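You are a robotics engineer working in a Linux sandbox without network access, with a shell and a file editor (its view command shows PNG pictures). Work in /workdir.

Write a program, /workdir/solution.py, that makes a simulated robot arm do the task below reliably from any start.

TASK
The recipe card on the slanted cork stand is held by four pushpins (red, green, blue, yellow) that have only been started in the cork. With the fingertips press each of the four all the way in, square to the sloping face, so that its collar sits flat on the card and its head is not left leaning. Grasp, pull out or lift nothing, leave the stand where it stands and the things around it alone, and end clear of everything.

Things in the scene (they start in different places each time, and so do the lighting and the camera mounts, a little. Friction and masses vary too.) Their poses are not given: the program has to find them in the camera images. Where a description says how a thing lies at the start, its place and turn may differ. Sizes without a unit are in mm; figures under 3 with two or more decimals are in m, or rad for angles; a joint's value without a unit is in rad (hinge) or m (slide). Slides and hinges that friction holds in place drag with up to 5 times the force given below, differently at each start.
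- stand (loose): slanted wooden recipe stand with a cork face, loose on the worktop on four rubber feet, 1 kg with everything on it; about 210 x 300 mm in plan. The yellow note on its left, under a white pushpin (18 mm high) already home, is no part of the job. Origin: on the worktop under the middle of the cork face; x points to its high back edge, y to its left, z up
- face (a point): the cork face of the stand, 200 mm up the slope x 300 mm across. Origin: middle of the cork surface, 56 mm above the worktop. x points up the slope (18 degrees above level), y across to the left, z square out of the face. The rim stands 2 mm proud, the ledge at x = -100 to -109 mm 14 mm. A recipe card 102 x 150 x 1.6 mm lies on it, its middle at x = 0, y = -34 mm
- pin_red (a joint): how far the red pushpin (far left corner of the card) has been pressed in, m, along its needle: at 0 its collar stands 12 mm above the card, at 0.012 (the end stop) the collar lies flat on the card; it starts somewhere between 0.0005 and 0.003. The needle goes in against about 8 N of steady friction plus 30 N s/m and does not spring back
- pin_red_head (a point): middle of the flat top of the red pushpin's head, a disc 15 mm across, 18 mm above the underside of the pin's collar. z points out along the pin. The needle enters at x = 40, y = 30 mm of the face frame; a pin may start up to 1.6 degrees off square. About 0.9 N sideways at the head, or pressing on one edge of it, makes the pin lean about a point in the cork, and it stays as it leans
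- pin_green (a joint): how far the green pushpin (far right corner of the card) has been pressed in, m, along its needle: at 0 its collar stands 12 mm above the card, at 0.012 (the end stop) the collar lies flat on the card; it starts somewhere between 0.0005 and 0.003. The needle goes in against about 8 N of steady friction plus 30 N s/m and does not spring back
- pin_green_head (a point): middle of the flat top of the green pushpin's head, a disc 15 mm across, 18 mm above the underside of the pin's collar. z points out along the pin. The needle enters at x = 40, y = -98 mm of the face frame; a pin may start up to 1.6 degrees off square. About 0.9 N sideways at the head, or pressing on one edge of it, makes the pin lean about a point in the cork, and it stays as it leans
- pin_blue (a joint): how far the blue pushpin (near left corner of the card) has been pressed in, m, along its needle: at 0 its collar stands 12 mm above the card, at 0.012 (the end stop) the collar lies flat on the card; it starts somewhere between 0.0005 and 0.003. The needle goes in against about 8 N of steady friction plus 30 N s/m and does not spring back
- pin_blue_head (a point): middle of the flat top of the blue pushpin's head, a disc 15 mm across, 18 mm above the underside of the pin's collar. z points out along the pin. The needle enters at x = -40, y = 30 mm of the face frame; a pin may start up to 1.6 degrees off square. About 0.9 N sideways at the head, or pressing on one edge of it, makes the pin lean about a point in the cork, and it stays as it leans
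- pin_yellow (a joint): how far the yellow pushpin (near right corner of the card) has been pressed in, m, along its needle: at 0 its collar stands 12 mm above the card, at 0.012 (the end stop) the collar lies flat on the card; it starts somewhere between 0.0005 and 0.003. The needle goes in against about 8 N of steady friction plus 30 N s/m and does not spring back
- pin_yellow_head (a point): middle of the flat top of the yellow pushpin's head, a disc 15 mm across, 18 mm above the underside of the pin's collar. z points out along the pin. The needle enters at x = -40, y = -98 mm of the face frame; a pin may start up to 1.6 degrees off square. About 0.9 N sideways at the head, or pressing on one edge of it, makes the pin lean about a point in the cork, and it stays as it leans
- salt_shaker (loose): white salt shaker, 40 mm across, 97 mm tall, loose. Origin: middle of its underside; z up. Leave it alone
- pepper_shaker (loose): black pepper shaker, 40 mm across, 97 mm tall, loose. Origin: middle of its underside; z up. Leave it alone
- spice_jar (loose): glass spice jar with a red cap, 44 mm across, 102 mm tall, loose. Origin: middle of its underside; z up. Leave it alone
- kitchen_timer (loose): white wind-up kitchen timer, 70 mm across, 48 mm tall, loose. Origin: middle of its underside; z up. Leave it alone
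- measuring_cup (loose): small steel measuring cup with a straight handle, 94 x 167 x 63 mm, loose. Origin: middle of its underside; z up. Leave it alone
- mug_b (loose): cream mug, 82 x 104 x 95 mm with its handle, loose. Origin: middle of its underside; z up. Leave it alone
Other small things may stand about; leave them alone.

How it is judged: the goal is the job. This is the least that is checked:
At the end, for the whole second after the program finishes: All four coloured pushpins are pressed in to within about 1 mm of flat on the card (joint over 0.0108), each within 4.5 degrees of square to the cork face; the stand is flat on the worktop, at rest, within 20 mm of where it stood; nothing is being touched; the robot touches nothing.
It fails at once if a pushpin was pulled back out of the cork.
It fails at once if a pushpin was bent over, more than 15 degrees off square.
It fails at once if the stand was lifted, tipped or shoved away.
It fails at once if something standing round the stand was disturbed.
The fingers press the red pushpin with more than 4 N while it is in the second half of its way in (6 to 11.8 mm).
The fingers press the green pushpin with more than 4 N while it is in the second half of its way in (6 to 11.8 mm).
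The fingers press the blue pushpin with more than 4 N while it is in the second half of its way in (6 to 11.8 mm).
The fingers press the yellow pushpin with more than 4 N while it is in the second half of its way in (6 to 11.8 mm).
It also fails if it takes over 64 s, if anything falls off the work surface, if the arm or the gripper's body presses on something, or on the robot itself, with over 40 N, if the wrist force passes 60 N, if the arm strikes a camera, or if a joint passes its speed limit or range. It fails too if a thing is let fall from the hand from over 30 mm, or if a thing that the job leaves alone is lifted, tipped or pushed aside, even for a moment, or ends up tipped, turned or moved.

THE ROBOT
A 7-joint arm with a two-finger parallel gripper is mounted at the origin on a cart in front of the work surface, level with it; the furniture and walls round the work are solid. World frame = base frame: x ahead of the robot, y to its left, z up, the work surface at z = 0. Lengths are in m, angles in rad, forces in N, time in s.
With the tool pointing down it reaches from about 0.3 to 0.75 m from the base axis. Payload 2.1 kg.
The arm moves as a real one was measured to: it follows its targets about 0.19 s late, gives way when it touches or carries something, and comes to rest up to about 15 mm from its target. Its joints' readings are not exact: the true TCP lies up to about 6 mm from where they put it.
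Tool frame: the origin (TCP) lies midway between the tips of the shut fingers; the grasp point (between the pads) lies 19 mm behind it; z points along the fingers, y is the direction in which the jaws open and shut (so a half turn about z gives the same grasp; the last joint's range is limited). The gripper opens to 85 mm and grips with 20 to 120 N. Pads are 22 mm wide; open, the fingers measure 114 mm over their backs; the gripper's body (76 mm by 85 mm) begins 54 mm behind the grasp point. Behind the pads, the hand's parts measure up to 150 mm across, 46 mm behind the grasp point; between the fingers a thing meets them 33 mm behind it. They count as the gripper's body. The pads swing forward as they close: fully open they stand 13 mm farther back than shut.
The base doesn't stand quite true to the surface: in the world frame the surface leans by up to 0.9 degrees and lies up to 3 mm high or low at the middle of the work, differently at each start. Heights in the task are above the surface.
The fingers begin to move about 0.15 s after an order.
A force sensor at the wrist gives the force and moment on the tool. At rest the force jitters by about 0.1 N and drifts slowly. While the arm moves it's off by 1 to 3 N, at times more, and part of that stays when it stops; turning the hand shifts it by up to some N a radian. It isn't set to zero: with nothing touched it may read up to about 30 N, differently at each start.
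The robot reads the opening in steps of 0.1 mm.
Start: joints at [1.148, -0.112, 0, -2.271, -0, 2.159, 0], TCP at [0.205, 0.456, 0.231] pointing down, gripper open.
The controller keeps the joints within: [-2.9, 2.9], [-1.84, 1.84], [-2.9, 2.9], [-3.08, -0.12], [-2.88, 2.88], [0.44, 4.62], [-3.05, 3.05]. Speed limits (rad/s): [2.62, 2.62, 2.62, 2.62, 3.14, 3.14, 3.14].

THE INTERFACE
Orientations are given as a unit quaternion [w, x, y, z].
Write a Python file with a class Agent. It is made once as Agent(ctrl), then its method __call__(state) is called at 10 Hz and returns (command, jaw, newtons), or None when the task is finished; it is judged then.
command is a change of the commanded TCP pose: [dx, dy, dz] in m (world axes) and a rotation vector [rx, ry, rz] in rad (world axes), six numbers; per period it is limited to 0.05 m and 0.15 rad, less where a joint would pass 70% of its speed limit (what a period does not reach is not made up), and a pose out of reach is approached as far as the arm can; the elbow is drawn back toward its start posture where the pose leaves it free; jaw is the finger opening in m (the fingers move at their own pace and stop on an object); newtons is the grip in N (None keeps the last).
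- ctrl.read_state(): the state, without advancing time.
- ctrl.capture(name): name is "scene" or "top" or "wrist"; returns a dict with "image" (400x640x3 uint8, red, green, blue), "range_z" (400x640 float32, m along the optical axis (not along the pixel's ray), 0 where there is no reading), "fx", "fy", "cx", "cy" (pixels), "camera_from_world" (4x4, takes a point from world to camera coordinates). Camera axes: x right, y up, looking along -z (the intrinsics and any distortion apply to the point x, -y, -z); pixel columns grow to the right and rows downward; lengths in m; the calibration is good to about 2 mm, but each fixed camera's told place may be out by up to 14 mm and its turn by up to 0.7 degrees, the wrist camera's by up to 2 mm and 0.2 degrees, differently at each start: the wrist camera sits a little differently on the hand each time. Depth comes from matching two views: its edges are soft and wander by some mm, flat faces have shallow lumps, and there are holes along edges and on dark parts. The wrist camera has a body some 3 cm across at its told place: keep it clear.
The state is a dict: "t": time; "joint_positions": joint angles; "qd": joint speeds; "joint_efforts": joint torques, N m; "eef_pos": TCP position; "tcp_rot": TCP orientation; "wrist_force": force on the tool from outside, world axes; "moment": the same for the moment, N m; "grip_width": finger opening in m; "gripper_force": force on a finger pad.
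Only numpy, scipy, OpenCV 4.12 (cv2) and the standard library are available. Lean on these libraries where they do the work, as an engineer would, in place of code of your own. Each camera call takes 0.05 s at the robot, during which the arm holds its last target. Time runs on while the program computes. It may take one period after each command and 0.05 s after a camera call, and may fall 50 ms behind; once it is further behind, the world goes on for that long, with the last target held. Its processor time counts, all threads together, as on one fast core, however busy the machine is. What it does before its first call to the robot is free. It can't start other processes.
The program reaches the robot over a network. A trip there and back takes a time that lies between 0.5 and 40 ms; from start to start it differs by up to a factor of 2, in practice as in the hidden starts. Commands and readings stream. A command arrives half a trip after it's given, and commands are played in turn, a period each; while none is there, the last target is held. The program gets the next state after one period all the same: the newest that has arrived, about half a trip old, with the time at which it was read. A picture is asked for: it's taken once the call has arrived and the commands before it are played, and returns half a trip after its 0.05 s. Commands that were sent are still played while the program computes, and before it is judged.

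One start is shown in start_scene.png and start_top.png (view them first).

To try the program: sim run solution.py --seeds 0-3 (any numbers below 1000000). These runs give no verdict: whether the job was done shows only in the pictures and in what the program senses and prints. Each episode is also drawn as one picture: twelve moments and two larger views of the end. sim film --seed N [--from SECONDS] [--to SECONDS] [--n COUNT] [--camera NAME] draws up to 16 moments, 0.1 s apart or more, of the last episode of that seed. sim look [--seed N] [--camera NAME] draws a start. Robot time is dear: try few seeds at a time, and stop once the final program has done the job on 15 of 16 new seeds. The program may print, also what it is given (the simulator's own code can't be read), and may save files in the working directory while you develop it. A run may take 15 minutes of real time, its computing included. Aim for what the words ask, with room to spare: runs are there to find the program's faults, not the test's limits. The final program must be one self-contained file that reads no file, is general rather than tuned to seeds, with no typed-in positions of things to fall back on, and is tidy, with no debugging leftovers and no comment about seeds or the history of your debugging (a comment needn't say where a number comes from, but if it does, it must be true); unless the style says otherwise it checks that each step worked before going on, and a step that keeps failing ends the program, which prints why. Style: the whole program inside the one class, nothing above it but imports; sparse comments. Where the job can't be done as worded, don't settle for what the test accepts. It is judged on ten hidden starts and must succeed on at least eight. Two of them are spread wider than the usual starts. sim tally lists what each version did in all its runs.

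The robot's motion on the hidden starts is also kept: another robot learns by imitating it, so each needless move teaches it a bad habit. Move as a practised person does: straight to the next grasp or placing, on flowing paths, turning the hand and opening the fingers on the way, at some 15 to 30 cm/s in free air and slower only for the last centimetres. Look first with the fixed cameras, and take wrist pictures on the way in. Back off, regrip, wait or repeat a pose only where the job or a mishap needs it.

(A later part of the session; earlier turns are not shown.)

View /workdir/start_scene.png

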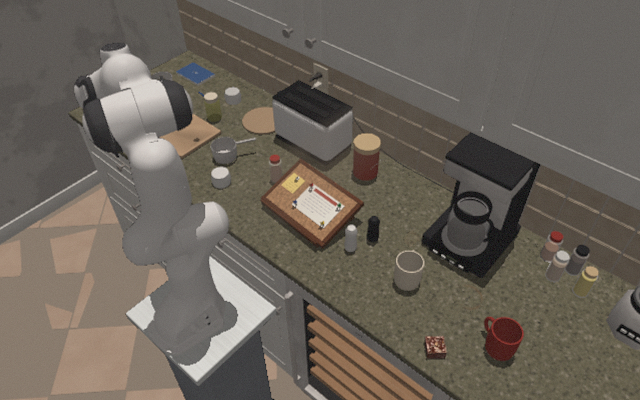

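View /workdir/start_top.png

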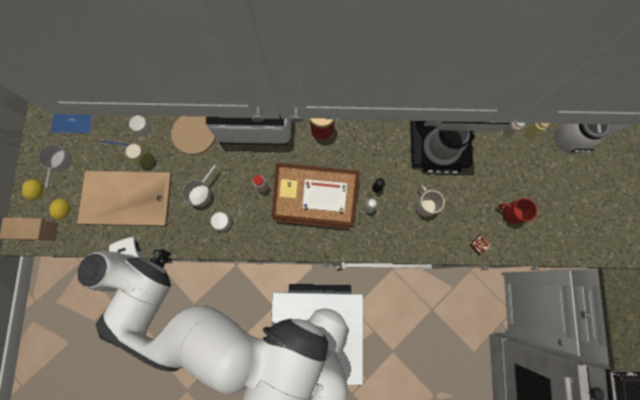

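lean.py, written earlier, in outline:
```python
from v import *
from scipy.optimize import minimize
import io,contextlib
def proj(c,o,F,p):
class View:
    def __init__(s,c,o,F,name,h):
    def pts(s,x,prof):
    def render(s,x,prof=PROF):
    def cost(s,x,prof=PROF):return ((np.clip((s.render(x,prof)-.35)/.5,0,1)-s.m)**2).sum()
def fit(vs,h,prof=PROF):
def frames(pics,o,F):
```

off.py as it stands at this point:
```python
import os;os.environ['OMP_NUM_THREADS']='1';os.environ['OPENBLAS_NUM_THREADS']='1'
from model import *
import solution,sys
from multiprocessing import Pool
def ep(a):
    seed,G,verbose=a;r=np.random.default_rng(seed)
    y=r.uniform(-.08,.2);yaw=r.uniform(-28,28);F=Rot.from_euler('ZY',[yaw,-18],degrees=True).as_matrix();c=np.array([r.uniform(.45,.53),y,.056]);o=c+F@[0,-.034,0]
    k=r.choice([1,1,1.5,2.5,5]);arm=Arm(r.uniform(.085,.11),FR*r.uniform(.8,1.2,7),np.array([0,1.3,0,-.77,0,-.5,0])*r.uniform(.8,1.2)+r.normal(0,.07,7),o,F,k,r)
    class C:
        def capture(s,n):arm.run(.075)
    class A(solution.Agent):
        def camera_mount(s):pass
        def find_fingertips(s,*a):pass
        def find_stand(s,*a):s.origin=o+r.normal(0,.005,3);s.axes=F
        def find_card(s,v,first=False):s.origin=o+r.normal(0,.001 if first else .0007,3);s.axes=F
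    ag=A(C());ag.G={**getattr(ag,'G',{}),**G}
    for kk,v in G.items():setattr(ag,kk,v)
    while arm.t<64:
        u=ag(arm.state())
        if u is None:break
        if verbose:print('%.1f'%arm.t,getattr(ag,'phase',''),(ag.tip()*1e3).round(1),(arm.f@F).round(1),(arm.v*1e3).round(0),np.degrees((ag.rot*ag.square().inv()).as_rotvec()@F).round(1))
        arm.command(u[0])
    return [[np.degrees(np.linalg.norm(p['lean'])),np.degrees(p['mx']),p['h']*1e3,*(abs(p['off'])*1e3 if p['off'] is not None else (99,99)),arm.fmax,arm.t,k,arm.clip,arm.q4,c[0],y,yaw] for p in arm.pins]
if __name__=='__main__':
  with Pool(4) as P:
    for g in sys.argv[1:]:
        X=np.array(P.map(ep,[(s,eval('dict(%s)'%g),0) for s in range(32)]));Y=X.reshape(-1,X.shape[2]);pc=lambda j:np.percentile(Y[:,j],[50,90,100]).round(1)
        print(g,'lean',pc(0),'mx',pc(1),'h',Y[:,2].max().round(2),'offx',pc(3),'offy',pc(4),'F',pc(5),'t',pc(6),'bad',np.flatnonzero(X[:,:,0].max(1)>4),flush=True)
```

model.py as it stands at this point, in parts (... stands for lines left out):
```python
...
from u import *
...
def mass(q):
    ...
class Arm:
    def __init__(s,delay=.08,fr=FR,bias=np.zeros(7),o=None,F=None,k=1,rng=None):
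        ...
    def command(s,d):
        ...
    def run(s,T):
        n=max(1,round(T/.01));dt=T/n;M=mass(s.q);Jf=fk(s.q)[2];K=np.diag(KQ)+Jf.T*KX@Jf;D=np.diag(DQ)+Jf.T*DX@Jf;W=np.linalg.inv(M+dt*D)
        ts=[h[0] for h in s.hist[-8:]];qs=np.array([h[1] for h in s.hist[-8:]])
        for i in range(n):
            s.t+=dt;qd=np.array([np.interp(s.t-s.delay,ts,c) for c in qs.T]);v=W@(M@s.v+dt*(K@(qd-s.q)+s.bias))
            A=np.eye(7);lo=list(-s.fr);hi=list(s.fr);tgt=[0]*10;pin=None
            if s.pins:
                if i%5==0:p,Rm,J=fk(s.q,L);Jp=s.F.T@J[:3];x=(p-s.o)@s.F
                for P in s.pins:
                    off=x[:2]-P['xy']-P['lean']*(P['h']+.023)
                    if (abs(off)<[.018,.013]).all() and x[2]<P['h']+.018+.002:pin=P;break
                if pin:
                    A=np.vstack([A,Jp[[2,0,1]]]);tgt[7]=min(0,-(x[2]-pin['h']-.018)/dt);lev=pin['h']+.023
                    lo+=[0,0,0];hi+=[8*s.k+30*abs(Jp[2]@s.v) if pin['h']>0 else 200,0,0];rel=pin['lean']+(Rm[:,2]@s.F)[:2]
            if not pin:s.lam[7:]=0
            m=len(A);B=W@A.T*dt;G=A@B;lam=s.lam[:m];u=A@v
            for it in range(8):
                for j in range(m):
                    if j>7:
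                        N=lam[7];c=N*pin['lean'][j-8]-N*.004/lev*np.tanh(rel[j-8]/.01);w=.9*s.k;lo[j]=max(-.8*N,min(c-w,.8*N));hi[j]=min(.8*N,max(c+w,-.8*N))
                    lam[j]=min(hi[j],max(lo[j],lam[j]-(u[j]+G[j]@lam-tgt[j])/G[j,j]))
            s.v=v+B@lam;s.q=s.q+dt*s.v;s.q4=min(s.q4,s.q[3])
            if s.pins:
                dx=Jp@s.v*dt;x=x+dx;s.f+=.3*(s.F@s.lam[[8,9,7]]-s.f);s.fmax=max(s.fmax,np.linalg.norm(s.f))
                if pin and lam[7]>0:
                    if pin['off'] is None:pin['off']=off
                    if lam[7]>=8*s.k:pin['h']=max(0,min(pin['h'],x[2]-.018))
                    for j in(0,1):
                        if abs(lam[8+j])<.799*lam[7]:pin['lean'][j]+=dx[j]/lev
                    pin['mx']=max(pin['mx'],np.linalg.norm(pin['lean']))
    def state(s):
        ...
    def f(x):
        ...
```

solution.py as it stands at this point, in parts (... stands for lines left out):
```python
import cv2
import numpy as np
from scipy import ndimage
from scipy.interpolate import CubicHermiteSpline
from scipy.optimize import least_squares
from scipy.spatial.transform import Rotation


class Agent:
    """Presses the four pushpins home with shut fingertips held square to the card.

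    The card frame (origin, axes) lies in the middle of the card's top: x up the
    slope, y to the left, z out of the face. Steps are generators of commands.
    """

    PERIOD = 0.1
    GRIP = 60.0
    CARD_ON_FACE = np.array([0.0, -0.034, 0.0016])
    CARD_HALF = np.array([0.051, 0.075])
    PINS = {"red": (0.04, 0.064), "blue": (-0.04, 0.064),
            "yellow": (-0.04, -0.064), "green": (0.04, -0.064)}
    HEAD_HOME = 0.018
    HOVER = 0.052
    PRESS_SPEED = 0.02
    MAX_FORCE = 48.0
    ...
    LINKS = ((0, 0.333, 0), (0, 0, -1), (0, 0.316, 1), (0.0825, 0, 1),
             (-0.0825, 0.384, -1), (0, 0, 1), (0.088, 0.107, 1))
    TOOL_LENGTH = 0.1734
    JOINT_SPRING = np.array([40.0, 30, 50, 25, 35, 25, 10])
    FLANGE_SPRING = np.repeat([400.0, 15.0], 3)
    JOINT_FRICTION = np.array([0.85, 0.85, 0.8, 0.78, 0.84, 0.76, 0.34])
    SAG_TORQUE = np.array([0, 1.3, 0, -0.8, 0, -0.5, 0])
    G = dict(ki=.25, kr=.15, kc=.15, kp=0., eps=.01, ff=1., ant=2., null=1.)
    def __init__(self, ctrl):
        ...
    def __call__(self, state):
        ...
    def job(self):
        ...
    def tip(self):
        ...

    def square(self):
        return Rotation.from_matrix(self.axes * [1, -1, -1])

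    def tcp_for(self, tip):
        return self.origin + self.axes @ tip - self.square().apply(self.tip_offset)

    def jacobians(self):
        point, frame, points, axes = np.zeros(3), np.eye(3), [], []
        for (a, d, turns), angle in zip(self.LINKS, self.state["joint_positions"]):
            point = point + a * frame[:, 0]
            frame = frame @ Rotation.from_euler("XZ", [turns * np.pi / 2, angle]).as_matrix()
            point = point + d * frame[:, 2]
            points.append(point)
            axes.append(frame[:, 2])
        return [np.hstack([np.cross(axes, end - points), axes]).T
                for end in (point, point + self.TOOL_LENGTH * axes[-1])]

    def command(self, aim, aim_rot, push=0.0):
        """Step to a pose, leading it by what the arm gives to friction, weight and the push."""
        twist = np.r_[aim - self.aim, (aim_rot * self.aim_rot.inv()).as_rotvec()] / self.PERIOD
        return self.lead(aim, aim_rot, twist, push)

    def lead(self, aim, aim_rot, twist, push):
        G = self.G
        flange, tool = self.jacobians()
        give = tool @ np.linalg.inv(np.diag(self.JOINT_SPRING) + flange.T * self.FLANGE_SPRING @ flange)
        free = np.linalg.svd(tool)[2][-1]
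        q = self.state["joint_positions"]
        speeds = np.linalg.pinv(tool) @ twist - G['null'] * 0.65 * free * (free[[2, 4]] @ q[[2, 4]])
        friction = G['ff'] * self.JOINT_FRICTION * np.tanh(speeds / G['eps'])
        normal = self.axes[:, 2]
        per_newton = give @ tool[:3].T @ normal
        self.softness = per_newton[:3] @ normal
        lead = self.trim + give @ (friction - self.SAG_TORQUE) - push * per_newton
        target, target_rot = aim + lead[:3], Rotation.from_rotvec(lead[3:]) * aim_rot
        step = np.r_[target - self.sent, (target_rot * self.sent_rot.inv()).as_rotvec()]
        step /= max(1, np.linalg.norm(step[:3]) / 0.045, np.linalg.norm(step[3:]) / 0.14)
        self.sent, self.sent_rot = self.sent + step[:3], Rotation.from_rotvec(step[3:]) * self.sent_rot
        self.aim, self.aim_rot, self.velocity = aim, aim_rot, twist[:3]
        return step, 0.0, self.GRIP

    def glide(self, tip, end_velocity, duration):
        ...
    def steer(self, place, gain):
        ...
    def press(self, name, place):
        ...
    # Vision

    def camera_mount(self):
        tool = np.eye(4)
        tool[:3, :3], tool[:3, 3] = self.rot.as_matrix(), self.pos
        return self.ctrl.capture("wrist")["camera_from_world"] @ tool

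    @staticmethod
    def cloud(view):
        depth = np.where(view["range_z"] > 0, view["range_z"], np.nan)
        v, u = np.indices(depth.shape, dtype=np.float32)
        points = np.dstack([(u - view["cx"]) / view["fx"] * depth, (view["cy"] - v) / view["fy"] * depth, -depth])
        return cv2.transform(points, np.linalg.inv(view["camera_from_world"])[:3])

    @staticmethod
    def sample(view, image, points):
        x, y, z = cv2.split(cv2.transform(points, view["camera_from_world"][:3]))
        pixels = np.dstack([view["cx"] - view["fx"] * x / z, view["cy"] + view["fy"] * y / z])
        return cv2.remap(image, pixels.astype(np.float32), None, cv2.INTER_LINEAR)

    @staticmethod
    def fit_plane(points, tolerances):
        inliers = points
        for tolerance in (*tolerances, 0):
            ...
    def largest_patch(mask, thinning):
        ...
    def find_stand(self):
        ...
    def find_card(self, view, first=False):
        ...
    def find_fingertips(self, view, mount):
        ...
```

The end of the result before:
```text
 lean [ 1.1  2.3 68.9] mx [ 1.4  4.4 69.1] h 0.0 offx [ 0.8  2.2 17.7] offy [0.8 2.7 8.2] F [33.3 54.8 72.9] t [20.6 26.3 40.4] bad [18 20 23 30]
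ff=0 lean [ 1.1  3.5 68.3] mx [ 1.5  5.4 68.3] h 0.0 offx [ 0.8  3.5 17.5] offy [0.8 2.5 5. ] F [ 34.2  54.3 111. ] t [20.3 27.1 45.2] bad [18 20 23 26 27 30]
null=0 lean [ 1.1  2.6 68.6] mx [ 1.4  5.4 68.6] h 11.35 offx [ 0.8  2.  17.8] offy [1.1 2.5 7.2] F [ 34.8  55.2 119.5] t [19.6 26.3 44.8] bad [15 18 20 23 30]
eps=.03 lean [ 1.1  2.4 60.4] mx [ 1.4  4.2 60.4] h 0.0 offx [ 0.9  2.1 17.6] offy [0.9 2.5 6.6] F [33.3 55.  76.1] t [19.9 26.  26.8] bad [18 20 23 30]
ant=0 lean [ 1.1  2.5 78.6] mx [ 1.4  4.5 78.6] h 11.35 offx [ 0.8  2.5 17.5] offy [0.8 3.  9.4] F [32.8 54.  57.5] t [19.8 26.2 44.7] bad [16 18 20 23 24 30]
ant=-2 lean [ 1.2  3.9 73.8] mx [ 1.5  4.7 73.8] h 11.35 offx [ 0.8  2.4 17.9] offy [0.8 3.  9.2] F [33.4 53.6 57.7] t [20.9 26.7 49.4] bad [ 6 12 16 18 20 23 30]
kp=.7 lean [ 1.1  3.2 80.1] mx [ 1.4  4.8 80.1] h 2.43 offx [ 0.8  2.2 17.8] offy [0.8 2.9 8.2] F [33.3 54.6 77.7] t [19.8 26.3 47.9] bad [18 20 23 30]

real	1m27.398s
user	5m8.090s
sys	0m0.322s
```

```bash
cd /workdir; python3 - <<'E'
from off import *
for s in(18,20,23,30,6,12):print(s);print(np.array(ep((s,{},0))).round(2))
E
cat > mkdev.py <<'E'
# builds dev.py: solution.py plus logging and extra inspection pictures at the end
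import sys
open('dev.py','w').write(open('solution.py').read().replace('class Agent:','class Base:')+'''
import pickle
np.set_printoptions(precision=2,suppress=True,linewidth=200)
class Rec:
    def __init__(s,c):s.c=c;s.pics=[]
    def capture(s,n):
        v=s.c.capture(n);s.pics.append((n,v));return v
    def read_state(s):return s.c.read_state()
class Agent(Base):
    def __init__(s,c):super().__init__(Rec(c));s.log=[]
    def __call__(s,st):
        r=super().__call__(st)
        if hasattr(s,'origin'):s.log.append((st,s.tip(),st['wrist_force']@s.axes,(s.sent-s.pos)@s.axes,np.degrees((s.rot*s.square().inv()).as_rotvec()@s.axes)))
        if r is None:
            f='d/r_%d.pkl'%abs(dict(s.ctrl.pics)['top']['camera_from_world'][0,3]*1e7);print(f,s.origin,'yaw',np.degrees(np.arctan2(s.axes[1,0],s.axes[0,0])).round(),s.tip_offset*1e3,'q4',min(l[0]['joint_positions'][3] for l in s.log).round(2))
            pickle.dump((s.log,s.ctrl.pics,s.origin,s.axes),open(f,'wb'))
        return r
'''+('''    def job(s):
        yield from super().job()
        print('done at',s.state['t'])
        for p in([.1,-.09,.06],[.13,0,.06],[.1,.12,.06]):
            yield from s.glide(p,[0,0,0],1.);s.ctrl.capture('wrist')
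''' if len(sys.argv)<2 else ''))
E
cat > ev.py <<'E'
import os;os.environ['OMP_NUM_THREADS']='1'
from lean import *
import re,sys
from multiprocessing import Pool
def one(a):
    seed,f=a;log,pics,o,F=pickle.load(open(f,'rb'));fr=frames([p[1] for p in pics[-3:]],o,F);out='seed %s '%seed;T=[]
    for n in XY:
        vs=[v for v in(View(*f,n,0) for f in fr) if v.ok]
        if not vs:out+=' %s unseen'%n;continue
        x,e=fit(vs,0);out+='| %s %.1f (%.1f,%.1f) h%.1f e%.0f '%(n,np.hypot(*x[:2]),*x,e)
    return out
with Pool(4) as P:print('\n'.join(P.map(one,re.findall(r'seed (\d+): .*?(d/r_\d+.pkl)',open(sys.argv[1]).read(),re.S))))
E
python3 mkdev.py; cat >> dev.py <<'E'
    def press(s,*a):
        yield from super().press(*a)
        print(s.report,s.fitinfo)
E
sim run dev.py --seeds 0-2 | tee o.txt; python3 ev.py o.txt
```

```text
18
[[ 1.59  2.41  0.    0.06  2.18 28.49 16.17  1.    3.   -2.94  0.47  0.03 12.18]
 [13.35 14.65  0.    1.87  4.24 28.49 16.17  1.    3.   -2.94  0.47  0.03 12.18]
 [ 1.57  4.56  0.    1.06  1.78 28.49 16.17  1.    3.   -2.94  0.47  0.03 12.18]
 [ 1.07  1.07  0.    1.04  2.51 28.49 16.17  1.    3.   -2.94  0.47  0.03 12.18]]
20
[[ 1.29  1.55  0.    0.36  0.51 65.54 40.38  1.    5.   -2.95  0.46 -0.   -2.18]
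 [ 4.32  4.4   0.    0.97  4.54 65.54 40.38  1.    5.   -2.95  0.46 -0.   -2.18]
 [68.92 69.06  0.    2.33  0.4  65.54 40.38  1.    5.   -2.95  0.46 -0.   -2.18]
 [66.66 66.66  0.   15.67  7.4  65.54 40.38  1.    5.   -2.95  0.46 -0.   -2.18]]
23
[[ 1.11  1.48  0.    1.1   0.25 35.07 21.18  2.5   6.   -2.94  0.46  0.11  7.92]
 [ 0.54  5.38  0.    1.6   1.83 35.07 21.18  2.5   6.   -2.94  0.46  0.11  7.92]
 [13.45 17.61  0.    2.13  3.38 35.07 21.18  2.5   6.   -2.94  0.46  0.11  7.92]
 [ 0.68  1.13  0.    2.36  0.6  35.07 21.18  2.5   6.   -2.94  0.46  0.11  7.92]]
30
[[ 0.95  1.15  0.    0.16  0.24 72.89 20.18  2.5   5.   -2.97  0.46 -0.01 -3.97]
 [ 0.15  6.86  0.    0.42  8.21 72.89 20.18  2.5   5.   -2.97  0.46 -0.01 -3.97]
 [23.1  44.96  0.    2.53  7.02 72.89 20.18  2.5   5.   -2.97  0.46 -0.01 -3.97]
 [61.72 61.72  0.   17.66  1.84 72.89 20.18  2.5   5.   -2.97  0.46 -0.01 -3.97]]
6
[[ 1.04  1.04  0.    1.13  0.9  36.46 21.28  2.5   1.   -2.92  0.48  0.07 -8.78]
 [ 0.55  2.25  0.    1.34  1.55 36.46 21.28  2.5   1.   -2.92  0.48  0.07 -8.78]
 [ 0.62  3.03  0.    0.63  2.58 36.46 21.28  2.5   1.   -2.92  0.48  0.07 -8.78]
 [ 0.98  0.99  0.    0.72  0.32 36.46 21.28  2.5   1.   -2.92  0.48  0.07 -8.78]]
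12
[[ 2.51  5.94  0.    2.18  2.9  25.94 17.98  1.    1.   -2.98  0.47 -0.01 25.02]
 [ 3.19  4.22  0.    0.6   0.48 25.94 17.98  1.    1.   -2.98  0.47 -0.01 25.02]
 [ 1.17  2.37  0.    2.4   0.26 25.94 17.98  1.    1.   -2.98  0.47 -0.01 25.02]
 [ 0.86  1.18  0.    0.73  0.09 25.94 17.98  1.    1.   -2.98  0.47 -0.01 25.02]]
seed 0: ran (24.55 s)
  peaks (forces smoothed over 0.04 s; joint_speed as a share of its limit): {'wrist_N': 24.49, 'joint_speed': 0.4}
  printed:
    ('red', array([0.97, 0.14]), np.float64(25.63429324254768), array([ -0.86,  -0.18, -10.45]), np.float64(20.503807122119863)) (array([226, 142]), 368, array([-1.76,  0.9 ,  2.21]))
    ('blue', array([0.3 , 0.89]), np.float64(25.49316042111209), array([ -0.85,  -0.22, -10.2 ]), np.float64(20.661714695412318)) (array([137,  91]), 234, array([-1.16,  0.93,  0.55]))
    ('yellow', array([1.46, 0.27]), np.float64(26.40687379102769), array([ -0.76,   0.12, -11.14]), np.float64(21.42510430387883)) (array([153,  87]), 244, array([-0.62, -0.21, -0.83]))
    ('green', array([ 1.17, -0.19]), np.float64(25.79016480122892), array([ -0.52,   0.09, -10.56]), np.float64(21.63627072458884)) (array([256, 164]), 425, array([ 0.77, -1.02,  0.59]))
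    done at 20.0167
    d/r_117934.pkl [ 0.48 -0.05  0.06] yaw -19.0 [-0.11 -0.22  0.  ] q4 -2.9
seed 1: ran (24.51 s)
  peaks (forces smoothed over 0.04 s; joint_speed as a share of its limit): {'wrist_N': 23.65, 'joint_speed': 0.4}
  printed:
    ('red', array([ 1.27, -0.07]), np.float64(28.062832356076676), array([ -1.12,   0.23, -11.83]), np.float64(20.373233796247796)) (array([223, 121]), 362, array([-1.17,  1.39,  2.83]))
    ('blue', array([ 0.48, -0.3 ]), np.float64(26.91149165176042), array([ -0.26,  -0.13, -10.65]), np.float64(22.663831362837783)) (array([142,  89]), 237, array([-0.4 ,  1.32,  0.1 ]))
    ('yellow', array([ 1.39, -0.61]), np.float64(28.229189154139792), array([ -0.35,   0.01, -11.94]), np.float64(22.605756027061663)) (array([157,  89]), 249, array([-0.36,  0.19,  0.28]))
    ('green', array([ 0.14, -0.18]), np.float64(25.97175332775469), array([-0.41,  0.28, -9.64]), np.float64(21.101338615074383)) (array([253, 165]), 422, array([-0.18, -1.79, -2.03]))
    done at 19.9833
    d/r_147208.pkl [0.5  0.12 0.06] yaw 19.0 [-0.06  1.99  0.  ] q4 -2.78
seed 2: ran (24.3 s)
  peaks (forces smoothed over 0.04 s; joint_speed as a share of its limit): {'wrist_N': 24.06, 'joint_speed': 0.33}
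  printed:
    ('red', array([ 0.53, -0.1 ]), np.float64(28.665512834829574), array([ -0.57,   0.12, -11.71]), np.float64(20.18887020183194)) (array([223, 139]), 366, array([-2.  ,  1.54,  3.46]))
    ('blue', array([0.79, 1.35]), np.float64(28.5959142605631), array([ -1.07,  -0.2 , -11.59]), np.float64(20.835791380663764)) (array([138,  89]), 229, array([-1.39,  0.64, -2.31]))
    ('yellow', array([0.57, 2.8 ]), np.float64(26.960532768388862), array([ 0.64, -1.85, -9.74]), np.float64(23.36456149956316)) (array([162,  84]), 251, array([0.2 , 0.24, 2.32]))
    ('green', array([0.4 , 0.08]), np.float64(28.81836301692745), array([  0.16,   0.25, -11.78]), np.float64(21.160571907820547)) (array([246, 164]), 410, array([ 1.04, -0.88, -0.96]))
    done at 19.75
    d/r_114202.pkl [ 0.49 -0.05  0.06] yaw -12.0 [0.4  0.33 0.  ] q4 -2.88
seed 0 drawn, picture: /workdir/pics/film_11_0.png
seed 1 drawn, picture: /workdir/pics/film_11_1.png
seed 2 drawn, picture: /workdir/pics/film_11_2.png
3 run
seed 0 | red 0.7 (-0.3,-0.6) h0.6 e47  blue unseen yellow unseen| green 0.8 (0.1,0.8) h0.3 e14 
seed 1 | red 1.4 (-0.1,-1.4) h0.0 e79  blue unseen yellow unseen| green 2.7 (-1.7,2.0) h0.7 e73 
seed 2 | red 1.7 (-0.6,-1.6) h0.6 e66  blue unseen yellow unseen| green 0.9 (-0.8,-0.4) h0.1 e21
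```

```bash
cd /workdir; sed -i 's/\[.1,-.09,.06\],\[.13,0,.06\],\[.1,.12,.06\]/[.06,-.1,.06],[.075,.01,.055],[.06,.14,.06]/' mkdev.py; python3 - <<'E' | awk '$1>5.5 && $1<13.5'
from off import *
ep((30,{},1))
E
```

```text
5.6 press [40.5 64.2 27.2] [-0.1  0.2 20. ] [-37.   2.  37.   1.  -0.   0.   0.] [ 0.1 -0.  -0. ]
5.7 press [40.5 64.2 26.9] [ 0.1  0.3 20.1] [-35.  20.  36.  12.  -0.   0.   0.] [ 0.1 -0.  -0. ]
5.8 press [40.5 64.2 26.1] [ 0.2  0.3 20.3] [-31.  42.  34.  24.  -0.  -0.  -0.] [0.  0.1 0. ]
5.9 press [40.5 64.2 24.7] [ 0.3  0.4 20.4] [-27.  58.  30.  30.   0.   9.   0.] [-0.   0.2  0.1]
6.0 press [40.5 64.2 23. ] [ 0.2  0.4 20.5] [-23.  70.  24.  25.   0.  36.   0.] [-0.1  0.2  0.1]
6.1 press [40.5 64.2 20.9] [ 0.2  0.4 20.6] [-19.  77.  19.  20.   0.  58.   0.] [-0.1  0.3  0.1]
6.2 press [40.4 64.2 18.8] [ 0.2  0.5 20.6] [-13.  78.  12.  18.   0.  63.   0.] [-0.1  0.2  0.2]
6.3 press [40.5 64.6 17.8] [-3.5 -0.5 30.4] [-7. -0.  7.  0. -0.  0. -0.] [-0.1  0.2  0.2]
6.4 press [40.5 64.6 17.8] [-4.  -0.  30.6] [-0.  0.  0. -0. -0.  0.  0.] [-0.1  0.2  0.2]
6.5 free [40.5 64.6 17.8] [-3.9  0.1 31.9] [ 0. -0. -0. -0.  0. -0. -0.] [-0.1  0.2  0.2]
6.6 free [40.5 64.6 17.8] [-3.8  0.2 33.1] [-0. -0.  0. -0. -0.  0. -0.] [-0.1  0.2  0.2]
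6.7 free [40.5 64.6 17.8] [-0.4  1.2 10.1] [-0. -0. -0.  0. -3. -1.  5.] [-0.1  0.2  0.2]
6.8 free [39.2 64.1 19.6] [0.  0.  0.3] [   0. -196.  -12.  -30. -111. -247.   81.] [-0.2  0.5  0.2]
6.9 free [38.1 63.7 28.6] [0. 0. 0.] [  -7. -450.    0. -133. -154. -334.  127.] [-0.4  0.8  0.2]
7.0 free [36.5 63.6 41.5] [0. 0. 0.] [ -61. -523.    3. -316. -236.   -5.  161.] [-0.3  0.3  0.1]
7.1 free [29.6 63.  52. ] [0. 0. 0.] [-128. -491.   76. -429. -258.    0.  198.] [-0.1 -0.5  0. ]
7.2 free [15.6 63.  58. ] [0. 0. 0.] [-153. -403.  124. -459. -291.    0.  247.] [-0.1 -0.4  0. ]
7.3 free [-0.8 63.1 60.3] [0. 0. 0.] [-151. -290.  103. -438. -364.  102.  309.] [-0.2 -0.2  0.1]
7.4 free [-15.7  63.2  60.3] [0. 0. 0.] [-150. -170.   65. -380. -433.  208.  354.] [-0.3 -0.1  0.1]
7.6 appr [-28.6  62.6  58.7] [0. 0. 0.] [-204.   42.   87. -181. -457.  233.  373.] [-0.3 -0.2  0.2]
7.7 appr [-41.4  62.1  53.5] [0. 0. 0.] [-107.   76.   36.  -63. -240.  131.  219.] [-0.3 -0.2 -0. ]
7.8 appr [-43.   62.1  51.4] [0. 0. 0.] [ 13.  83. -36.  20.  -0.  51.   0.] [-0.3 -0.1 -0.1]
7.9 appr [-42.1  61.3  49.8] [0. 0. 0.] [  93.   97. -148.   65.  -62.   35.    0.] [-0.2 -0.1 -0.2]
8.0 appr [-40.3  60.3  48.1] [0. 0. 0.] [ 112.  108. -182.   73. -142.   44.    2.] [-0.2 -0.1  0. ]
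8.1 appr [-38.9  59.7  46.2] [0. 0. 0.] [ 101.  115. -161.   69. -194.   53.   88.] [-0.2 -0.1  0.4]
8.2 appr [-38.1  59.8  44.1] [0. 0. 0.] [  79.  116. -120.   61. -237.   57.  183.] [-0.1 -0.1  0.5]
8.3 appr [-37.9  60.8  42. ] [0. 0. 0.] [  60.  113.  -84.   53. -260.   60.  242.] [-0.1 -0.1  0.6]
8.4 appr [-38.2  62.1  39.8] [0. 0. 0.] [  41.  109.  -60.   47. -265.   61.  266.] [-0.1 -0.1  0.5]
8.5 appr [-38.7  63.6  37.7] [0. 0. 0.] [  17.  105.  -37.   44. -265.   62.  290.] [-0.1 -0.   0.3]
8.6 appr [-39.3  65.1  35.7] [0. 0. 0.] [   0.  103.  -12.   48. -307.   57.  368.] [-0.1 -0.   0. ]
8.7 appr [-40.   67.5  33.8] [0. 0. 0.] [   0.  103.   -1.   64. -434.   43.  436.] [-0.1 -0.  -0.2]
8.8 appr [-40.6  70.2  32. ] [0. 0. 0.] [   0.  104.   -5.   64. -358.   45.  368.] [-0.1 -0.1 -0.2]
8.9 appr [-40.9  71.5  30. ] [0. 0. 0.] [   0.  106.  -30.   55. -206.   58.  190.] [-0.1 -0.  -0.2]
9.0 press [-40.2  71.8  29.8] [-2.8  0.5  7.6] [   0.   12.  -43.    0. -125.   51.   62.] [ 0.1 -0.2 -0.2]
9.1 press [-39.9  71.8  29.8] [-3.   1.1  8.7] [ -1.  16. -43.   0. -88.  65.  21.] [ 0.2 -0.4 -0.1]
9.2 press [-39.3  71.7  29.8] [-3.1  2.5 11.1] [ -0.   6. -14.   0.   9.  25.  -0.] [ 0.3 -0.6 -0.1]
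9.3 press [-38.8  71.5  29.8] [-3.2  2.8 14.6] [  38.   -0.  -10.   -4.  181.    0. -110.] [ 0.4 -0.5 -0.4]
9.4 press [-38.   71.5  29.8] [-3.   2.4 17.3] [  71.   -0.  -36.   -4.  231.    0. -193.] [ 0.4 -0.5 -0.5]
9.5 press [-37.2  71.5  29.8] [-2.6  2.2 19.5] [  65.   -0.  -33.   -3.  206.    0. -184.] [ 0.5 -0.5 -0.5]
9.6 press [-36.8  71.5  29.8] [-2.2  2.2 20. ] [  28.   -0.   -8.   -9.  126.    0. -121.] [ 0.6 -0.5 -0.4]
9.7 press [-36.8  71.5  29.7] [-1.3  2.6 20. ] [ 0.  0.  0.  0.  0.  0. -9.] [ 0.6 -0.4 -0.3]
9.8 press [-36.8  71.5  29.7] [-0.3  2.1 20. ] [-0.  0. -0.  0.  0.  0. -0.] [ 0.6 -0.4 -0.3]
9.9 press [-36.8  71.5  29.7] [ 1.4  1.4 20. ] [ 0.  1.  0.  1. -0.  0.  0.] [ 0.6 -0.4 -0.3]
10.0 press [-36.8  71.5  29.5] [ 1.8  1.1 20.1] [ -14.   22.    0.   20. -106.    0.   22.] [ 0.6 -0.4 -0.1]
10.1 press [-36.8  71.5  28.8] [ 2.1  1.9 20.2] [ -37.   49.    0.   48. -274.    0.  189.] [ 0.5 -0.4  0.3]
10.2 press [-36.8  71.5  27.7] [ 2.2  2.4 20.4] [ -46.   72.    0.   66. -365.    0.  309.] [ 0.3 -0.4  0.4]
10.3 press [-37.4  71.4  26. ] [ 1.8  2.9 20.5] [ -40.   88.    0.   63. -340.    2.  316.] [ 0.1 -0.3  0.4]
10.4 press [-39.1  71.4  23.8] [ 0.8  2.9 20.7] [ -41.  101.    4.   39. -292.   17.  270.] [ 0.  -0.1  0.4]
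10.5 press [-40.8  71.4  21.4] [ 2.   2.7 20.6] [ -54.  102.    1.   60. -263.   63.  230.] [-0.   0.   0.3]
10.6 press [-40.8  71.4  19.5] [ 1.6  2.9 20.6] [ -45.  103.    1.   63. -228.   54.  201.] [0.  0.  0.3]
10.7 press [-40.1  71.8  18.3] [-1.7  1.5 31.1] [ -44.   14.    0.   23. -245.   22.  201.] [ 0.1 -0.1  0.3]
10.8 press [-40.5  71.7  18.3] [ 0.   1.4 27.2] [ -35.   12.   -0.   29. -250.    3.  224.] [ 0.1 -0.2  0.2]
10.9 free [-40.5  71.7  18.3] [-0.7  2.  30.5] [-94.   0.  95.  -0.  -0.   0.   0.] [ 0.1 -0.2  0.1]
11.0 free [-40.5  71.7  18.3] [-1.2  2.1 32.6] [-134.    0.  135.   -0.   -0.    0.    0.] [ 0.1 -0.2  0.1]
11.1 free [-40.5  71.7  18.3] [-1.   0.8 13.6] [-190.  -62.  380. -114. 1088.  -84. -695.] [ 0.1 -0.  -0.7]
11.2 free [-42.1  68.7  19.4] [-0.   0.   0.4] [   47.  -296.   233.  -191.  1701.  -368. -1472.] [-0.4  1.1 -1.2]
11.3 free [-42.   60.5  27.4] [-0.  0.  0.] [  254.  -557.  -282.  -205.   961.  -427. -1202.] [-1.   1.7 -0.4]
11.4 free [-40.1  46.8  39.6] [-0.  0.  0.] [ 374. -622. -789. -225.  273. -275. -767.] [-1.3  1.5  0.3]
11.5 free [-38.6  29.4  50.8] [-0.  0.  0.] [  354.  -520. -1033.  -227.    10.   -65.  -680.] [-1.   0.6  0.2]
11.6 free [-39.2   8.9  57.9] [-0.  0.  0.] [  212.  -338. -1032.  -164.    -0.     0.  -753.] [-0.5 -0.1 -0.3]
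11.7 free [-42.4 -14.5  60.2] [-0.  0.  0.] [  199.  -106. -1003.   -41.     0.     0.  -776.] [-0.1 -0.3 -0.7]
11.8 free [-46.9 -36.3  58.6] [-0.  0.  0.] [ 288.   10. -932.   27.    0.    0. -653.] [-0.  -0.1 -0.8]
12.0 appr [-49.1 -52.8  56.3] [-0.  0.  0.] [ 314.   96. -569.  122.    5.    0. -285.] [ 0.   0.2 -0.7]
12.1 appr [-48.3 -68.5  52.7] [-0.  0.  0.] [ 199.  124. -236.  100.    0.   18.  -54.] [-0.2  0.5 -0.6]
12.2 appr [-47.4 -69.1  50.8] [-0.  0.  0.] [ 81. 110. -12.  13.   0.  75.   0.] [-0.4  0.6 -0.3]
12.3 appr [-47.8 -66.9  48.6] [-0.  0.  0.] [108. 104. -45.  -0.  -0.  88.   0.] [-0.4  0.7  0.2]
12.4 appr [-48.3 -65.1  46.4] [-0.  0.  0.] [ 221.   93. -188.    0.    0.  107.    1.] [-0.4  0.7  0.5]
12.5 appr [-48.5 -63.2  44.2] [-0.  0.  0.] [ 318.   81. -297.    3.    0.  112.    3.] [-0.2  0.6  0.6]
12.6 appr [-48.1 -61.7  42.1] [-0.  0.  0.] [ 362.   79. -342.   27.    0.   95.    1.] [0.  0.5 0.7]
12.7 appr [-46.8 -60.9  40.3] [-0.  0.  0.] [ 376.   84. -344.   50.   57.   79.   -0.] [0.1 0.4 0.7]
12.8 appr [-44.7 -60.7  38.5] [-0.  0.  0.] [ 391.   94. -330.   62.  145.   70.    0.] [0.2 0.3 0.3]
12.9 appr [-42.3 -60.4  36.5] [-0.  0.  0.] [ 413.  106. -327.   65.  200.   70.   -4.] [ 0.3  0.2 -0.2]
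13.0 appr [-40.  -59.6  34.3] [-0.  0.  0.] [ 502.  114. -364.   60.  319.   72. -121.] [ 0.3  0.2 -0.7]
13.1 appr [-37.8 -58.   31.7] [-0.  0.  0.] [ 524.  124. -377.   50.  352.   82. -204.] [ 0.4  0.2 -0.8]
13.2 press [-36.2 -57.5  29.3] [-2.  -0.4  9.7] [ 446.   88. -363.   29.  311.  122. -235.] [ 0.4  0.2 -0.7]
13.3 press [-32.7 -57.6  29.1] [-2.6  1.6 17.5] [ 428.    0. -398.    0.  297.  167. -292.] [ 0.6 -0.5 -0.7]
13.4 press [-30.5 -57.8  29.1] [-1.2  2.4 16.6] [ 64.   0. -75.  -0.   6.  27. -95.] [ 0.8 -1.  -0.4]
```

```bash
cd /workdir; python3 - <<'E'
s=open('solution.py').read()
s=s.replace("def jacobians(self):","def jacobians(self, joints):").replace('zip(self.LINKS, self.state["joint_positions"])','zip(self.LINKS, joints)')
s=s.replace("flange, tool = self.jacobians()",'''q = self.state["joint_positions"]
        flange, tool = self.jacobians(q)
        w = G['w'] if firm is None else firm''').replace("twist, push):","twist, push, firm=None):").replace("return self.lead(aim, aim_rot, twist, push)","return self.lead(aim, aim_rot, twist, push, self.G['wg'])")
s=s.replace("np.linalg.pinv(tool) @ twist","self.joint_move(tool, twist, w)")
s=s.replace("        step /= max(1, np","""        ahead = np.r_[self.sent - self.pos, (self.sent_rot * self.rot.inv()).as_rotvec()] + step / 2
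        there = self.jacobians(q + self.joint_move(tool, ahead, 5))[1]
        move = self.joint_move(there, step, w)
        step = there @ move
        step /= max(1, abs(move).max() / 0.17, np""")
s=s.replace("    def command(",'''    @staticmethod
    def joint_move(jacobian, move, firmness):
        return jacobian.T @ np.linalg.solve(jacobian @ jacobian.T + np.diag(np.repeat([1e-6, firmness ** -2.0], 3)), move)

    def command(''').replace("null=1.)","null=1., w=4., wg=30.)")
open('solution.py','w').write(s)
s=open('model.py').read()
s=s.replace("pin['mx']=max(","pin['tilt']=np.degrees(np.linalg.norm((Rm[:,2]@s.F)[:2]));pin['mx']=max(")
open('model.py','w').write(s)
s=open('off.py').read()
s=s.replace("y,yaw]","y,yaw,p.get('tilt',0)]").replace("'bad'","'tilt',pc(13),'bad'").replace("y=r.uniform(-.08,.2)","y=r.uniform(-.08,.2)").replace("r.uniform(.45,.53)","r.uniform(.445,.51)").replace("range(32)","range(48)")
open('off.py','w').write(s)
E
time python3 off.py "" w=2 w=8 kr=0 kr=.07 wg=12 eps=.03 null=.5,eps=.02
```

```text
 lean [ 1.1  1.8 69.1] mx [ 1.6  4.1 69.1] h 0.0 offx [ 0.8  2.  17.2] offy [0.7 2.1 4.6] F [ 29.6  56.2 207.1] t [18.7 25.3 26.4] tilt [0.3 0.7 4.3] bad [20 24 30 34 37 39 44]
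w=2 lean [ 1.3  2.7 64.1] mx [ 1.9  4.4 64.1] h 2.19 offx [ 0.7  1.7 17.6] offy [0.7 2.1 7.7] F [ 29.2  55.1 220.5] t [18.8 25.3 26.4] tilt [0.5 1.9 5.7] bad [20 36 37 39]
w=8 lean [ 1.2  2.  77.3] mx [ 1.6  4.4 77.3] h 7.68 offx [ 0.8  2.1 17.9] offy [0.8 2.2 5.4] F [ 28.5  56.5 207.7] t [19.1 25.7 48. ] tilt [0.2 0.6 5.6] bad [20 30 34 37 39 44]
kr=0 lean [ 1.2  2.1 67.6] mx [ 1.6  3.9 67.6] h 0.0 offx [ 0.8  2.  17.5] offy [0.7 2.  5.7] F [28.7 56.  58.7] t [18.8 25.5 45.5] tilt [0.3 0.9 7.5] bad [20 30 34 37 39]
kr=.07 lean [ 1.1  1.9 72.6] mx [ 1.6  4.2 72.6] h 2.33 offx [ 0.8  2.1 17.5] offy [0.7 2.1 8.7] F [29.6 55.4 59.1] t [18.8 25.5 47.6] tilt [0.3 0.7 4.9] bad [20 30 34 37 39 44]
wg=12 lean [ 1.1  1.9 62.6] mx [ 1.6  4.  63.8] h 0.0 offx [ 0.8  2.1 17.5] offy [0.8 2.1 4.6] F [ 29.8  56.4 210.3] t [18.7 25.3 26.4] tilt [0.3 0.8 9.2] bad [20 24 30 34 37 39 44]
eps=.03 lean [ 1.1  1.9 61.4] mx [ 1.6  4.4 61.4] h 9.8 offx [ 0.8  1.9 17.9] offy [0.8 2.2 5.7] F [29.9 55.9 58.9] t [18.8 25.8 47. ] tilt [0.3 0.8 4.5] bad [20 24 30 34 37 39 43 44]
null=.5,eps=.02 lean [ 1.1  1.7 79.2] mx [ 1.6  4.2 79.2] h 9.28 offx [ 0.7  1.8 99. ] offy [ 0.8  1.9 99. ] F [29.5 55.8 65.3] t [18.6 25.5 47. ] tilt [0.3 0.7 2.4] bad [20 30 34 37 39]

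real	2m18.929s
user	8m23.568s
sys	0m0.225s
```

```bash
cd /workdir; sed -i 's/(arm.v\*1e3).round(0),/arm.qd.round(2),/' off.py; python3 - <<'E'
from off import *
for s in(20,24,30,34,37,39,44):print(s);print(np.array(ep((s,{},0))).round(2))
E
python3 - <<'E' | awk '$1>12 && $1<20'
from off import *
ep((20,{},1))
E
```

```text
20
[[ 1.32  1.7   0.    0.44  0.44 37.68 19.18  1.    4.   -2.97  0.45 -0.   -2.18  0.14]
 [ 0.32  3.36  0.    0.83  0.95 37.68 19.18  1.    4.   -2.97  0.45 -0.   -2.18  0.43]
 [69.14 69.14  0.    1.35  1.24 37.68 19.18  1.    4.   -2.97  0.45 -0.   -2.18  2.54]
 [ 1.62  2.41  0.    0.79  0.63 37.68 19.18  1.    4.   -2.97  0.45 -0.   -2.18  0.36]]
24
[[ 1.19  1.22  0.    0.88  0.2  28.95 18.08  1.    0.   -2.9   0.48  0.01 -5.31  0.07]
 [ 0.26  1.89  0.    1.05  2.52 28.95 18.08  1.    0.   -2.9   0.48  0.01 -5.31  0.11]
 [ 4.13  4.68  0.    3.84  1.74 28.95 18.08  1.    0.   -2.9   0.48  0.01 -5.31  2.18]
 [ 1.64  5.94  0.    0.81  0.38 28.95 18.08  1.    0.   -2.9   0.48  0.01 -5.31  0.66]]
30
[[  0.96   1.16   0.     0.25   0.26 207.11  18.58   2.5    2.    -2.98   0.45  -0.01  -3.97   0.22]
 [  0.43   1.65   0.     0.08   2.12 207.11  18.58   2.5    2.    -2.98   0.45  -0.01  -3.97   0.25]
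 [ 18.03  34.85   0.     0.14   0.19 207.11  18.58   2.5    2.    -2.98   0.45  -0.01  -3.97   3.84]
 [ 62.69  62.69   0.    11.29   2.   207.11  18.58   2.5    2.    -2.98   0.45  -0.01  -3.97   0.87]]
34
[[ 6.3   9.71  0.    1.61  4.58 31.71 17.88  1.    0.   -3.02  0.46 -0.08 20.84  1.05]
 [ 4.26  4.55  0.    2.18  2.7  31.71 17.88  1.    0.   -3.02  0.46 -0.08 20.84  0.34]
 [ 1.16  1.61  0.    1.56  1.26 31.71 17.88  1.    0.   -3.02  0.46 -0.08 20.84  0.13]
 [ 0.86  1.32  0.    0.44  1.55 31.71 17.88  1.    0.   -3.02  0.46 -0.08 20.84  0.13]]
37
[[ 1.09  1.09  0.    0.61  0.96 59.53 23.98  5.    5.   -2.95  0.45  0.12  9.05  0.58]
 [ 1.09  1.2   0.    0.52  3.09 59.53 23.98  5.    5.   -2.95  0.45  0.12  9.05  0.49]
 [52.19 52.19  0.    0.6   1.29 59.53 23.98  5.    5.   -2.95  0.45  0.12  9.05  4.27]
 [49.36 49.37  0.   17.16  1.63 59.53 23.98  5.    5.   -2.95  0.45  0.12  9.05  4.12]]
39
[[ 1.41  2.33  0.    1.34  1.06 29.61 17.47  1.    0.   -2.96  0.45  0.06  2.2   0.11]
 [ 0.2   3.15  0.    1.19  0.24 29.61 17.47  1.    0.   -2.96  0.45  0.06  2.2   0.37]
 [21.9  23.69  0.    2.78  2.   29.61 17.47  1.    0.   -2.96  0.45  0.06  2.2   1.68]
 [ 1.92  2.28  0.    4.16  1.25 29.61 17.47  1.    0.   -2.96  0.45  0.06  2.2   0.16]]
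44
[[  1.44   1.65   0.     1.04   1.11  20.57  17.67   1.     0.    -2.92   0.47  -0.05 -13.55   0.1 ]
 [  1.32   2.89   0.     1.41   0.66  20.57  17.67   1.     0.    -2.92   0.47  -0.05 -13.55   0.22]
 [  4.76   6.42   0.     1.28   1.52  20.57  17.67   1.     0.    -2.92   0.47  -0.05 -13.55   1.63]
 [  0.39   5.86   0.     0.66   0.66  20.57  17.67   1.     0.    -2.92   0.47  -0.05 -13.55   0.41]]
12.1 press [-38.2 -63.2  27. ] [-0.8 -0.4  6.8] [ 0.84 -0.1  -1.27 -2.89 -0.61  3.18  0.21] [-0.5 -0.2 -0.6]
12.2 press [-37.1 -63.3  25.9] [-1.6  0.1  8.3] [ 0.86 -0.1  -1.3  -2.89 -0.6   3.17  0.19] [-0.4 -0.4 -0.6]
12.3 press [-36.9 -63.4  24.6] [-0.3  0.2  8.4] [ 0.89 -0.1  -1.32 -2.89 -0.58  3.17  0.17] [-0.3 -0.3 -0.5]
12.4 press [-37.4 -63.6  23.4] [0.1 0.4 8.4] [ 0.92 -0.08 -1.34 -2.89 -0.55  3.17  0.16] [-0.3 -0.2 -0.3]
12.5 press [-38.3 -63.7  22. ] [0.1 0.6 8.4] [ 0.96 -0.07 -1.37 -2.89 -0.51  3.18  0.14] [-0.3  0.1 -0.2]
12.6 press [-38.5 -63.7  20.5] [ 1.1 -0.   8.5] [ 1.03 -0.05 -1.4  -2.89 -0.44  3.19  0.11] [-0.3  0.2 -0.3]
12.7 press [-38.5 -63.7  18.5] [ 1.  -0.8  8.7] [ 1.09 -0.03 -1.42 -2.89 -0.35  3.19  0.05] [-0.5  0.4 -0.4]
12.8 press [-34.1 -63.7  17.2] [-2.3 -2.1 37.4] [ 1.12 -0.01 -1.42 -2.89 -0.25  3.19 -0.  ] [-0.7 -0.  -0.7]
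12.9 press [-25.5 -63.7  17.3] [ 3.9 -1.9 20.3] [ 1.09 -0.03 -1.42 -2.91 -0.26  3.18 -0.04] [-1.1 -0.9 -0.8]
13.0 press [-23.9 -63.4  15.6] [ 5.9 -1.  15.3] [ 1.12 -0.   -1.4  -2.89 -0.16  3.14 -0.08] [-1.7 -0.4 -0.1]
13.1 press [-22.2 -63.4  15. ] [ 7.7  1.2 17.8] [ 1.12  0.04 -1.36 -2.87 -0.14  3.1  -0.06] [-2.1 -0.2  0.4]
13.2 press [-26.1 -63.   12.7] [1.7 0.2 3.2] [ 1.07  0.06 -1.29 -2.87 -0.12  3.11 -0.05] [-2.5  1.1  0.4]
13.3 press [-45.9 -61.9   6.2] [0.  0.  0.1] [ 0.91  0.05 -1.11 -2.87  0.03  3.12 -0.18] [-3.2  5.2  0.4]
13.4 press [-51.7 -60.3   3. ] [0. 0. 0.] [ 0.76  0.05 -0.93 -2.86  0.2   3.13 -0.33] [-4.1  6.2  0. ]
13.5 press [-54.9 -58.7  -0.6] [0. 0. 0.] [ 0.6   0.06 -0.74 -2.85  0.32  3.15 -0.41] [-4.2  6.7 -0.5]
13.6 press [-55.3 -59.3  -3.4] [0. 0. 0.] [ 0.44  0.07 -0.56 -2.84  0.44  3.17 -0.51] [-3.9  6.4 -0.3]
13.7 press [-52.3 -61.6  -5. ] [0. 0. 0.] [ 0.35  0.08 -0.46 -2.83  0.5   3.16 -0.57] [-3.6  5.5 -0. ]
13.8 press [-49.2 -63.9  -5.9] [0. 0. 0.] [ 0.27  0.09 -0.37 -2.81  0.55  3.16 -0.62] [-3.3  4.9  0.3]
13.9 press [-45.9 -65.9  -6.5] [0. 0. 0.] [ 0.2   0.1  -0.29 -2.8   0.6   3.16 -0.66] [-2.9  4.5  0.5]
14.0 press [-42.5 -67.5  -7.3] [0. 0. 0.] [ 0.12  0.11 -0.22 -2.78  0.65  3.16 -0.71] [-2.7  4.2  0.5]
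14.1 press [-39.5 -67.8  -8.6] [2.  0.7 3.9] [ 0.05  0.12 -0.14 -2.77  0.7   3.16 -0.76] [-2.4  3.9  0.4]
14.2 press [-33.5 -67.4  -8.5] [ 2.  -0.7  3.6] [-0.02  0.13 -0.06 -2.77  0.76  3.16 -0.81] [-2.1  3.3  0.3]
14.3 free [-28.5 -67.3  -8.5] [ 3.4 -0.4  4.3] [-0.09  0.14  0.01 -2.76  0.81  3.16 -0.86] [-1.7  2.7  0.2]
14.4 free [-24.7 -67.2  -8.5] [ 4.3 -0.5  5.4] [-0.18 -0.02  0.08 -2.83  0.88  3.09 -0.94] [-1.3  2.2  0.2]
14.5 free [-27.7 -66.8  -8.1] [ 0.3 -0.   0.4] [-0.17 -0.05  0.08 -2.83  1.03  3.07 -1.08] [-0.7  2.1 -0. ]
14.6 free [-34.4 -66.3  -2.4] [ 0. -0.  0.] [-0.19 -0.12  0.08 -2.85  0.93  3.03 -1.  ] [ 0.5  1.9 -0.5]
14.7 free [-34.6 -66.6   9. ] [ 0. -0.  0.] [-0.24 -0.15  0.11 -2.85  0.8   3.   -0.89] [1.6 0.8 0.3]
14.8 free [-26.3 -66.3  23.7] [ 0. -0.  0.] [-0.29 -0.17  0.13 -2.83  0.71  2.96 -0.81] [ 2.5 -0.5  1.1]
14.9 free [-14.5 -66.   38.4] [ 0. -0.  0.] [-0.31 -0.16  0.14 -2.79  0.64  2.93 -0.75] [ 3.  -1.3  1.3]
15.0 free [ -3.2 -66.7  50.7] [ 0. -0.  0.] [-0.33 -0.15  0.16 -2.76  0.57  2.92 -0.69] [ 3.  -1.7  1. ]
15.1 free [  8.8 -66.6  59. ] [ 0. -0.  0.] [-0.34 -0.12  0.16 -2.72  0.51  2.91 -0.64] [ 2.8 -2.   0.8]
15.2 free [ 20.8 -65.3  63.1] [ 0. -0.  0.] [-0.33 -0.11  0.16 -2.7   0.49  2.9  -0.62] [ 2.6 -2.   0.8]
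15.4 appr [ 30.5 -63.7  64.3] [ 0. -0.  0.] [-0.33 -0.09  0.16 -2.7   0.47  2.95 -0.6 ] [ 2.6 -2.   0.8]
15.5 appr [ 41.4 -63.   60.3] [ 0. -0.  0.] [-0.32 -0.08  0.15 -2.7   0.47  2.95 -0.6 ] [ 2.5 -1.8  0.7]
15.6 appr [ 42.5 -63.   56.8] [ 0. -0.  0.] [-0.32 -0.07  0.14 -2.7   0.47  2.96 -0.6 ] [ 2.6 -1.6  0.7]
15.7 appr [ 42.4 -63.4  53.9] [ 0. -0.  0.] [-0.31 -0.06  0.14 -2.7   0.46  2.97 -0.59] [ 2.5 -1.4  0.7]
15.8 appr [ 41.9 -64.   51.6] [ 0. -0.  0.] [-0.3  -0.06  0.13 -2.7   0.45  2.97 -0.58] [ 2.4 -1.3  0.7]
15.9 appr [ 41.4 -64.7  49.7] [ 0. -0.  0.] [-0.3  -0.05  0.13 -2.7   0.44  2.98 -0.57] [ 2.2 -1.3  0.8]
16.0 appr [ 41.1 -65.2  47.9] [ 0. -0.  0.] [-0.3  -0.04  0.12 -2.7   0.43  2.99 -0.55] [ 2.  -1.2  0.9]
16.1 appr [ 41.  -65.1  46.1] [ 0. -0.  0.] [-0.29 -0.04  0.12 -2.7   0.41  3.   -0.54] [ 1.8 -1.2  0.8]
16.2 appr [ 40.8 -64.7  44.1] [ 0. -0.  0.] [-0.29 -0.03  0.12 -2.7   0.4   3.   -0.52] [ 1.5 -1.1  0.7]
16.3 appr [ 40.6 -64.1  42.1] [ 0. -0.  0.] [-0.29 -0.02  0.12 -2.7   0.38  3.01 -0.5 ] [ 1.3 -0.9  0.6]
16.4 appr [ 40.1 -63.7  40.1] [ 0. -0.  0.] [-0.28 -0.02  0.11 -2.7   0.37  3.01 -0.49] [ 1.1 -0.8  0.5]
16.5 appr [ 39.6 -63.4  38.1] [ 0. -0.  0.] [-0.28 -0.01  0.11 -2.69  0.35  3.02 -0.47] [ 0.9 -0.7  0.4]
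16.6 appr [ 39.  -63.3  36.2] [ 0. -0.  0.] [-0.28 -0.    0.1  -2.69  0.34  3.02 -0.46] [ 0.8 -0.5  0.3]
16.7 appr [ 38.6 -63.4  34.3] [ 0. -0.  0.] [-0.27  0.01  0.1  -2.69  0.33  3.02 -0.45] [ 0.6 -0.4  0.2]
16.8 appr [ 38.6 -63.5  32.4] [ 0. -0.  0.] [-0.27  0.01  0.1  -2.68  0.32  3.03 -0.44] [ 0.5 -0.3  0.1]
16.9 appr [ 38.8 -63.7  30.5] [ 0. -0.  0.] [-0.27  0.02  0.09 -2.68  0.31  3.03 -0.43] [ 0.4 -0.2  0.1]
17.0 appr [ 39.2 -63.9  28.6] [ 0. -0.  0.] [-0.27  0.03  0.09 -2.68  0.3   3.04 -0.42] [ 0.3 -0.1  0.1]
17.1 press [ 39.7 -64.   26.7] [-0.   0.3  2.6] [-0.26  0.04  0.09 -2.68  0.29  3.04 -0.42] [ 0.2 -0.   0. ]
17.2 press [ 41.2 -64.1  26.6] [-1.3  0.3  4.8] [-0.26  0.04  0.09 -2.68  0.29  3.04 -0.41] [ 0.1 -0.1  0. ]
17.3 press [ 41.3 -64.1  26.6] [-1.4  0.4  6. ] [-0.26  0.05  0.08 -2.68  0.28  3.04 -0.41] [ 0.  -0.1  0. ]
17.4 press [ 41.4 -64.1  26.6] [-1.5  0.5  7.7] [-0.26  0.05  0.08 -2.68  0.28  3.04 -0.41] [-0.  -0.1  0. ]
17.5 press [ 41.4 -64.1  26.5] [-0.3  0.2  8. ] [-0.26  0.06  0.08 -2.67  0.28  3.04 -0.4 ] [-0.1 -0.1  0. ]
17.6 press [ 41.3 -64.1  26.3] [0.2 0.  8.1] [-0.25  0.06  0.08 -2.67  0.27  3.04 -0.4 ] [-0.1 -0.   0. ]
17.7 press [ 40.5 -64.1  25.4] [ 0.1 -0.1  8.3] [-0.25  0.07  0.08 -2.67  0.27  3.04 -0.4 ] [-0.1  0.1  0. ]
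17.8 press [ 40.  -64.1  24.1] [ 0.8 -0.1  8.4] [-0.25  0.08  0.08 -2.67  0.27  3.04 -0.4 ] [-0.1  0.2  0. ]
17.9 press [ 40.  -64.   22.6] [ 0.7 -0.1  8.5] [-0.25  0.08  0.08 -2.67  0.27  3.05 -0.39] [-0.1  0.3 -0. ]
18.0 press [ 40.  -64.   20.7] [ 0.7 -0.1  8.6] [-0.25  0.09  0.08 -2.67  0.27  3.06 -0.39] [-0.1  0.3 -0. ]
18.1 press [ 40.  -64.   18.7] [ 0.7 -0.1  8.6] [-0.25  0.1   0.08 -2.66  0.27  3.06 -0.39] [-0.2  0.4 -0. ]
18.2 press [ 40.7 -63.9  17.5] [-1.5  0.9 16.1] [-0.25  0.11  0.08 -2.66  0.27  3.07 -0.39] [-0.3  0.3 -0. ]
18.3 press [ 40.7 -63.8  17.5] [-3.5  0.7 19.1] [-0.26  0.11  0.08 -2.66  0.27  3.06 -0.4 ] [-0.2  0.3 -0. ]
18.4 free [ 40.7 -63.8  17.5] [-3.5  0.6 20.3] [-0.26  0.11  0.09 -2.66  0.27  3.06 -0.4 ] [-0.2  0.3 -0. ]
18.5 free [ 40.7 -63.8  17.5] [-3.4  0.6 21.5] [-0.28 -0.05  0.09 -2.72  0.28  2.98 -0.4 ] [-0.2  0.3 -0. ]
18.6 free [ 40.6 -63.8  17.9] [-0.2  0.   1.8] [-0.28 -0.11  0.09 -2.73  0.21  2.92 -0.35] [-0.2  0.3 -0. ]
18.7 free [ 40.6 -63.5  24.3] [-0.   0.   0.1] [-0.29 -0.16  0.09 -2.74  0.2   2.88 -0.33] [-0.1  0.5  0. ]
18.8 free [ 41.9 -62.4  37.9] [-0.  0.  0.] [-0.29 -0.2   0.08 -2.74  0.19  2.84 -0.33] [-0.   0.8  0. ]
18.9 free [ 43.7 -61.6  55.5] [-0.  0.  0.] [-0.29 -0.24  0.08 -2.75  0.18  2.8  -0.32] [-0.   0.8 -0.2]
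19.0 free [ 44.2 -61.5  72.9] [-0.  0.  0.] [-0.29 -0.28  0.08 -2.75  0.17  2.78 -0.31] [-0.   0.7 -0.3]
19.1 free [ 43.6 -61.2  87.6] [-0.  0.  0.] [-0.29 -0.3   0.07 -2.75  0.16  2.76 -0.31] [-0.1  0.5 -0.2]
```

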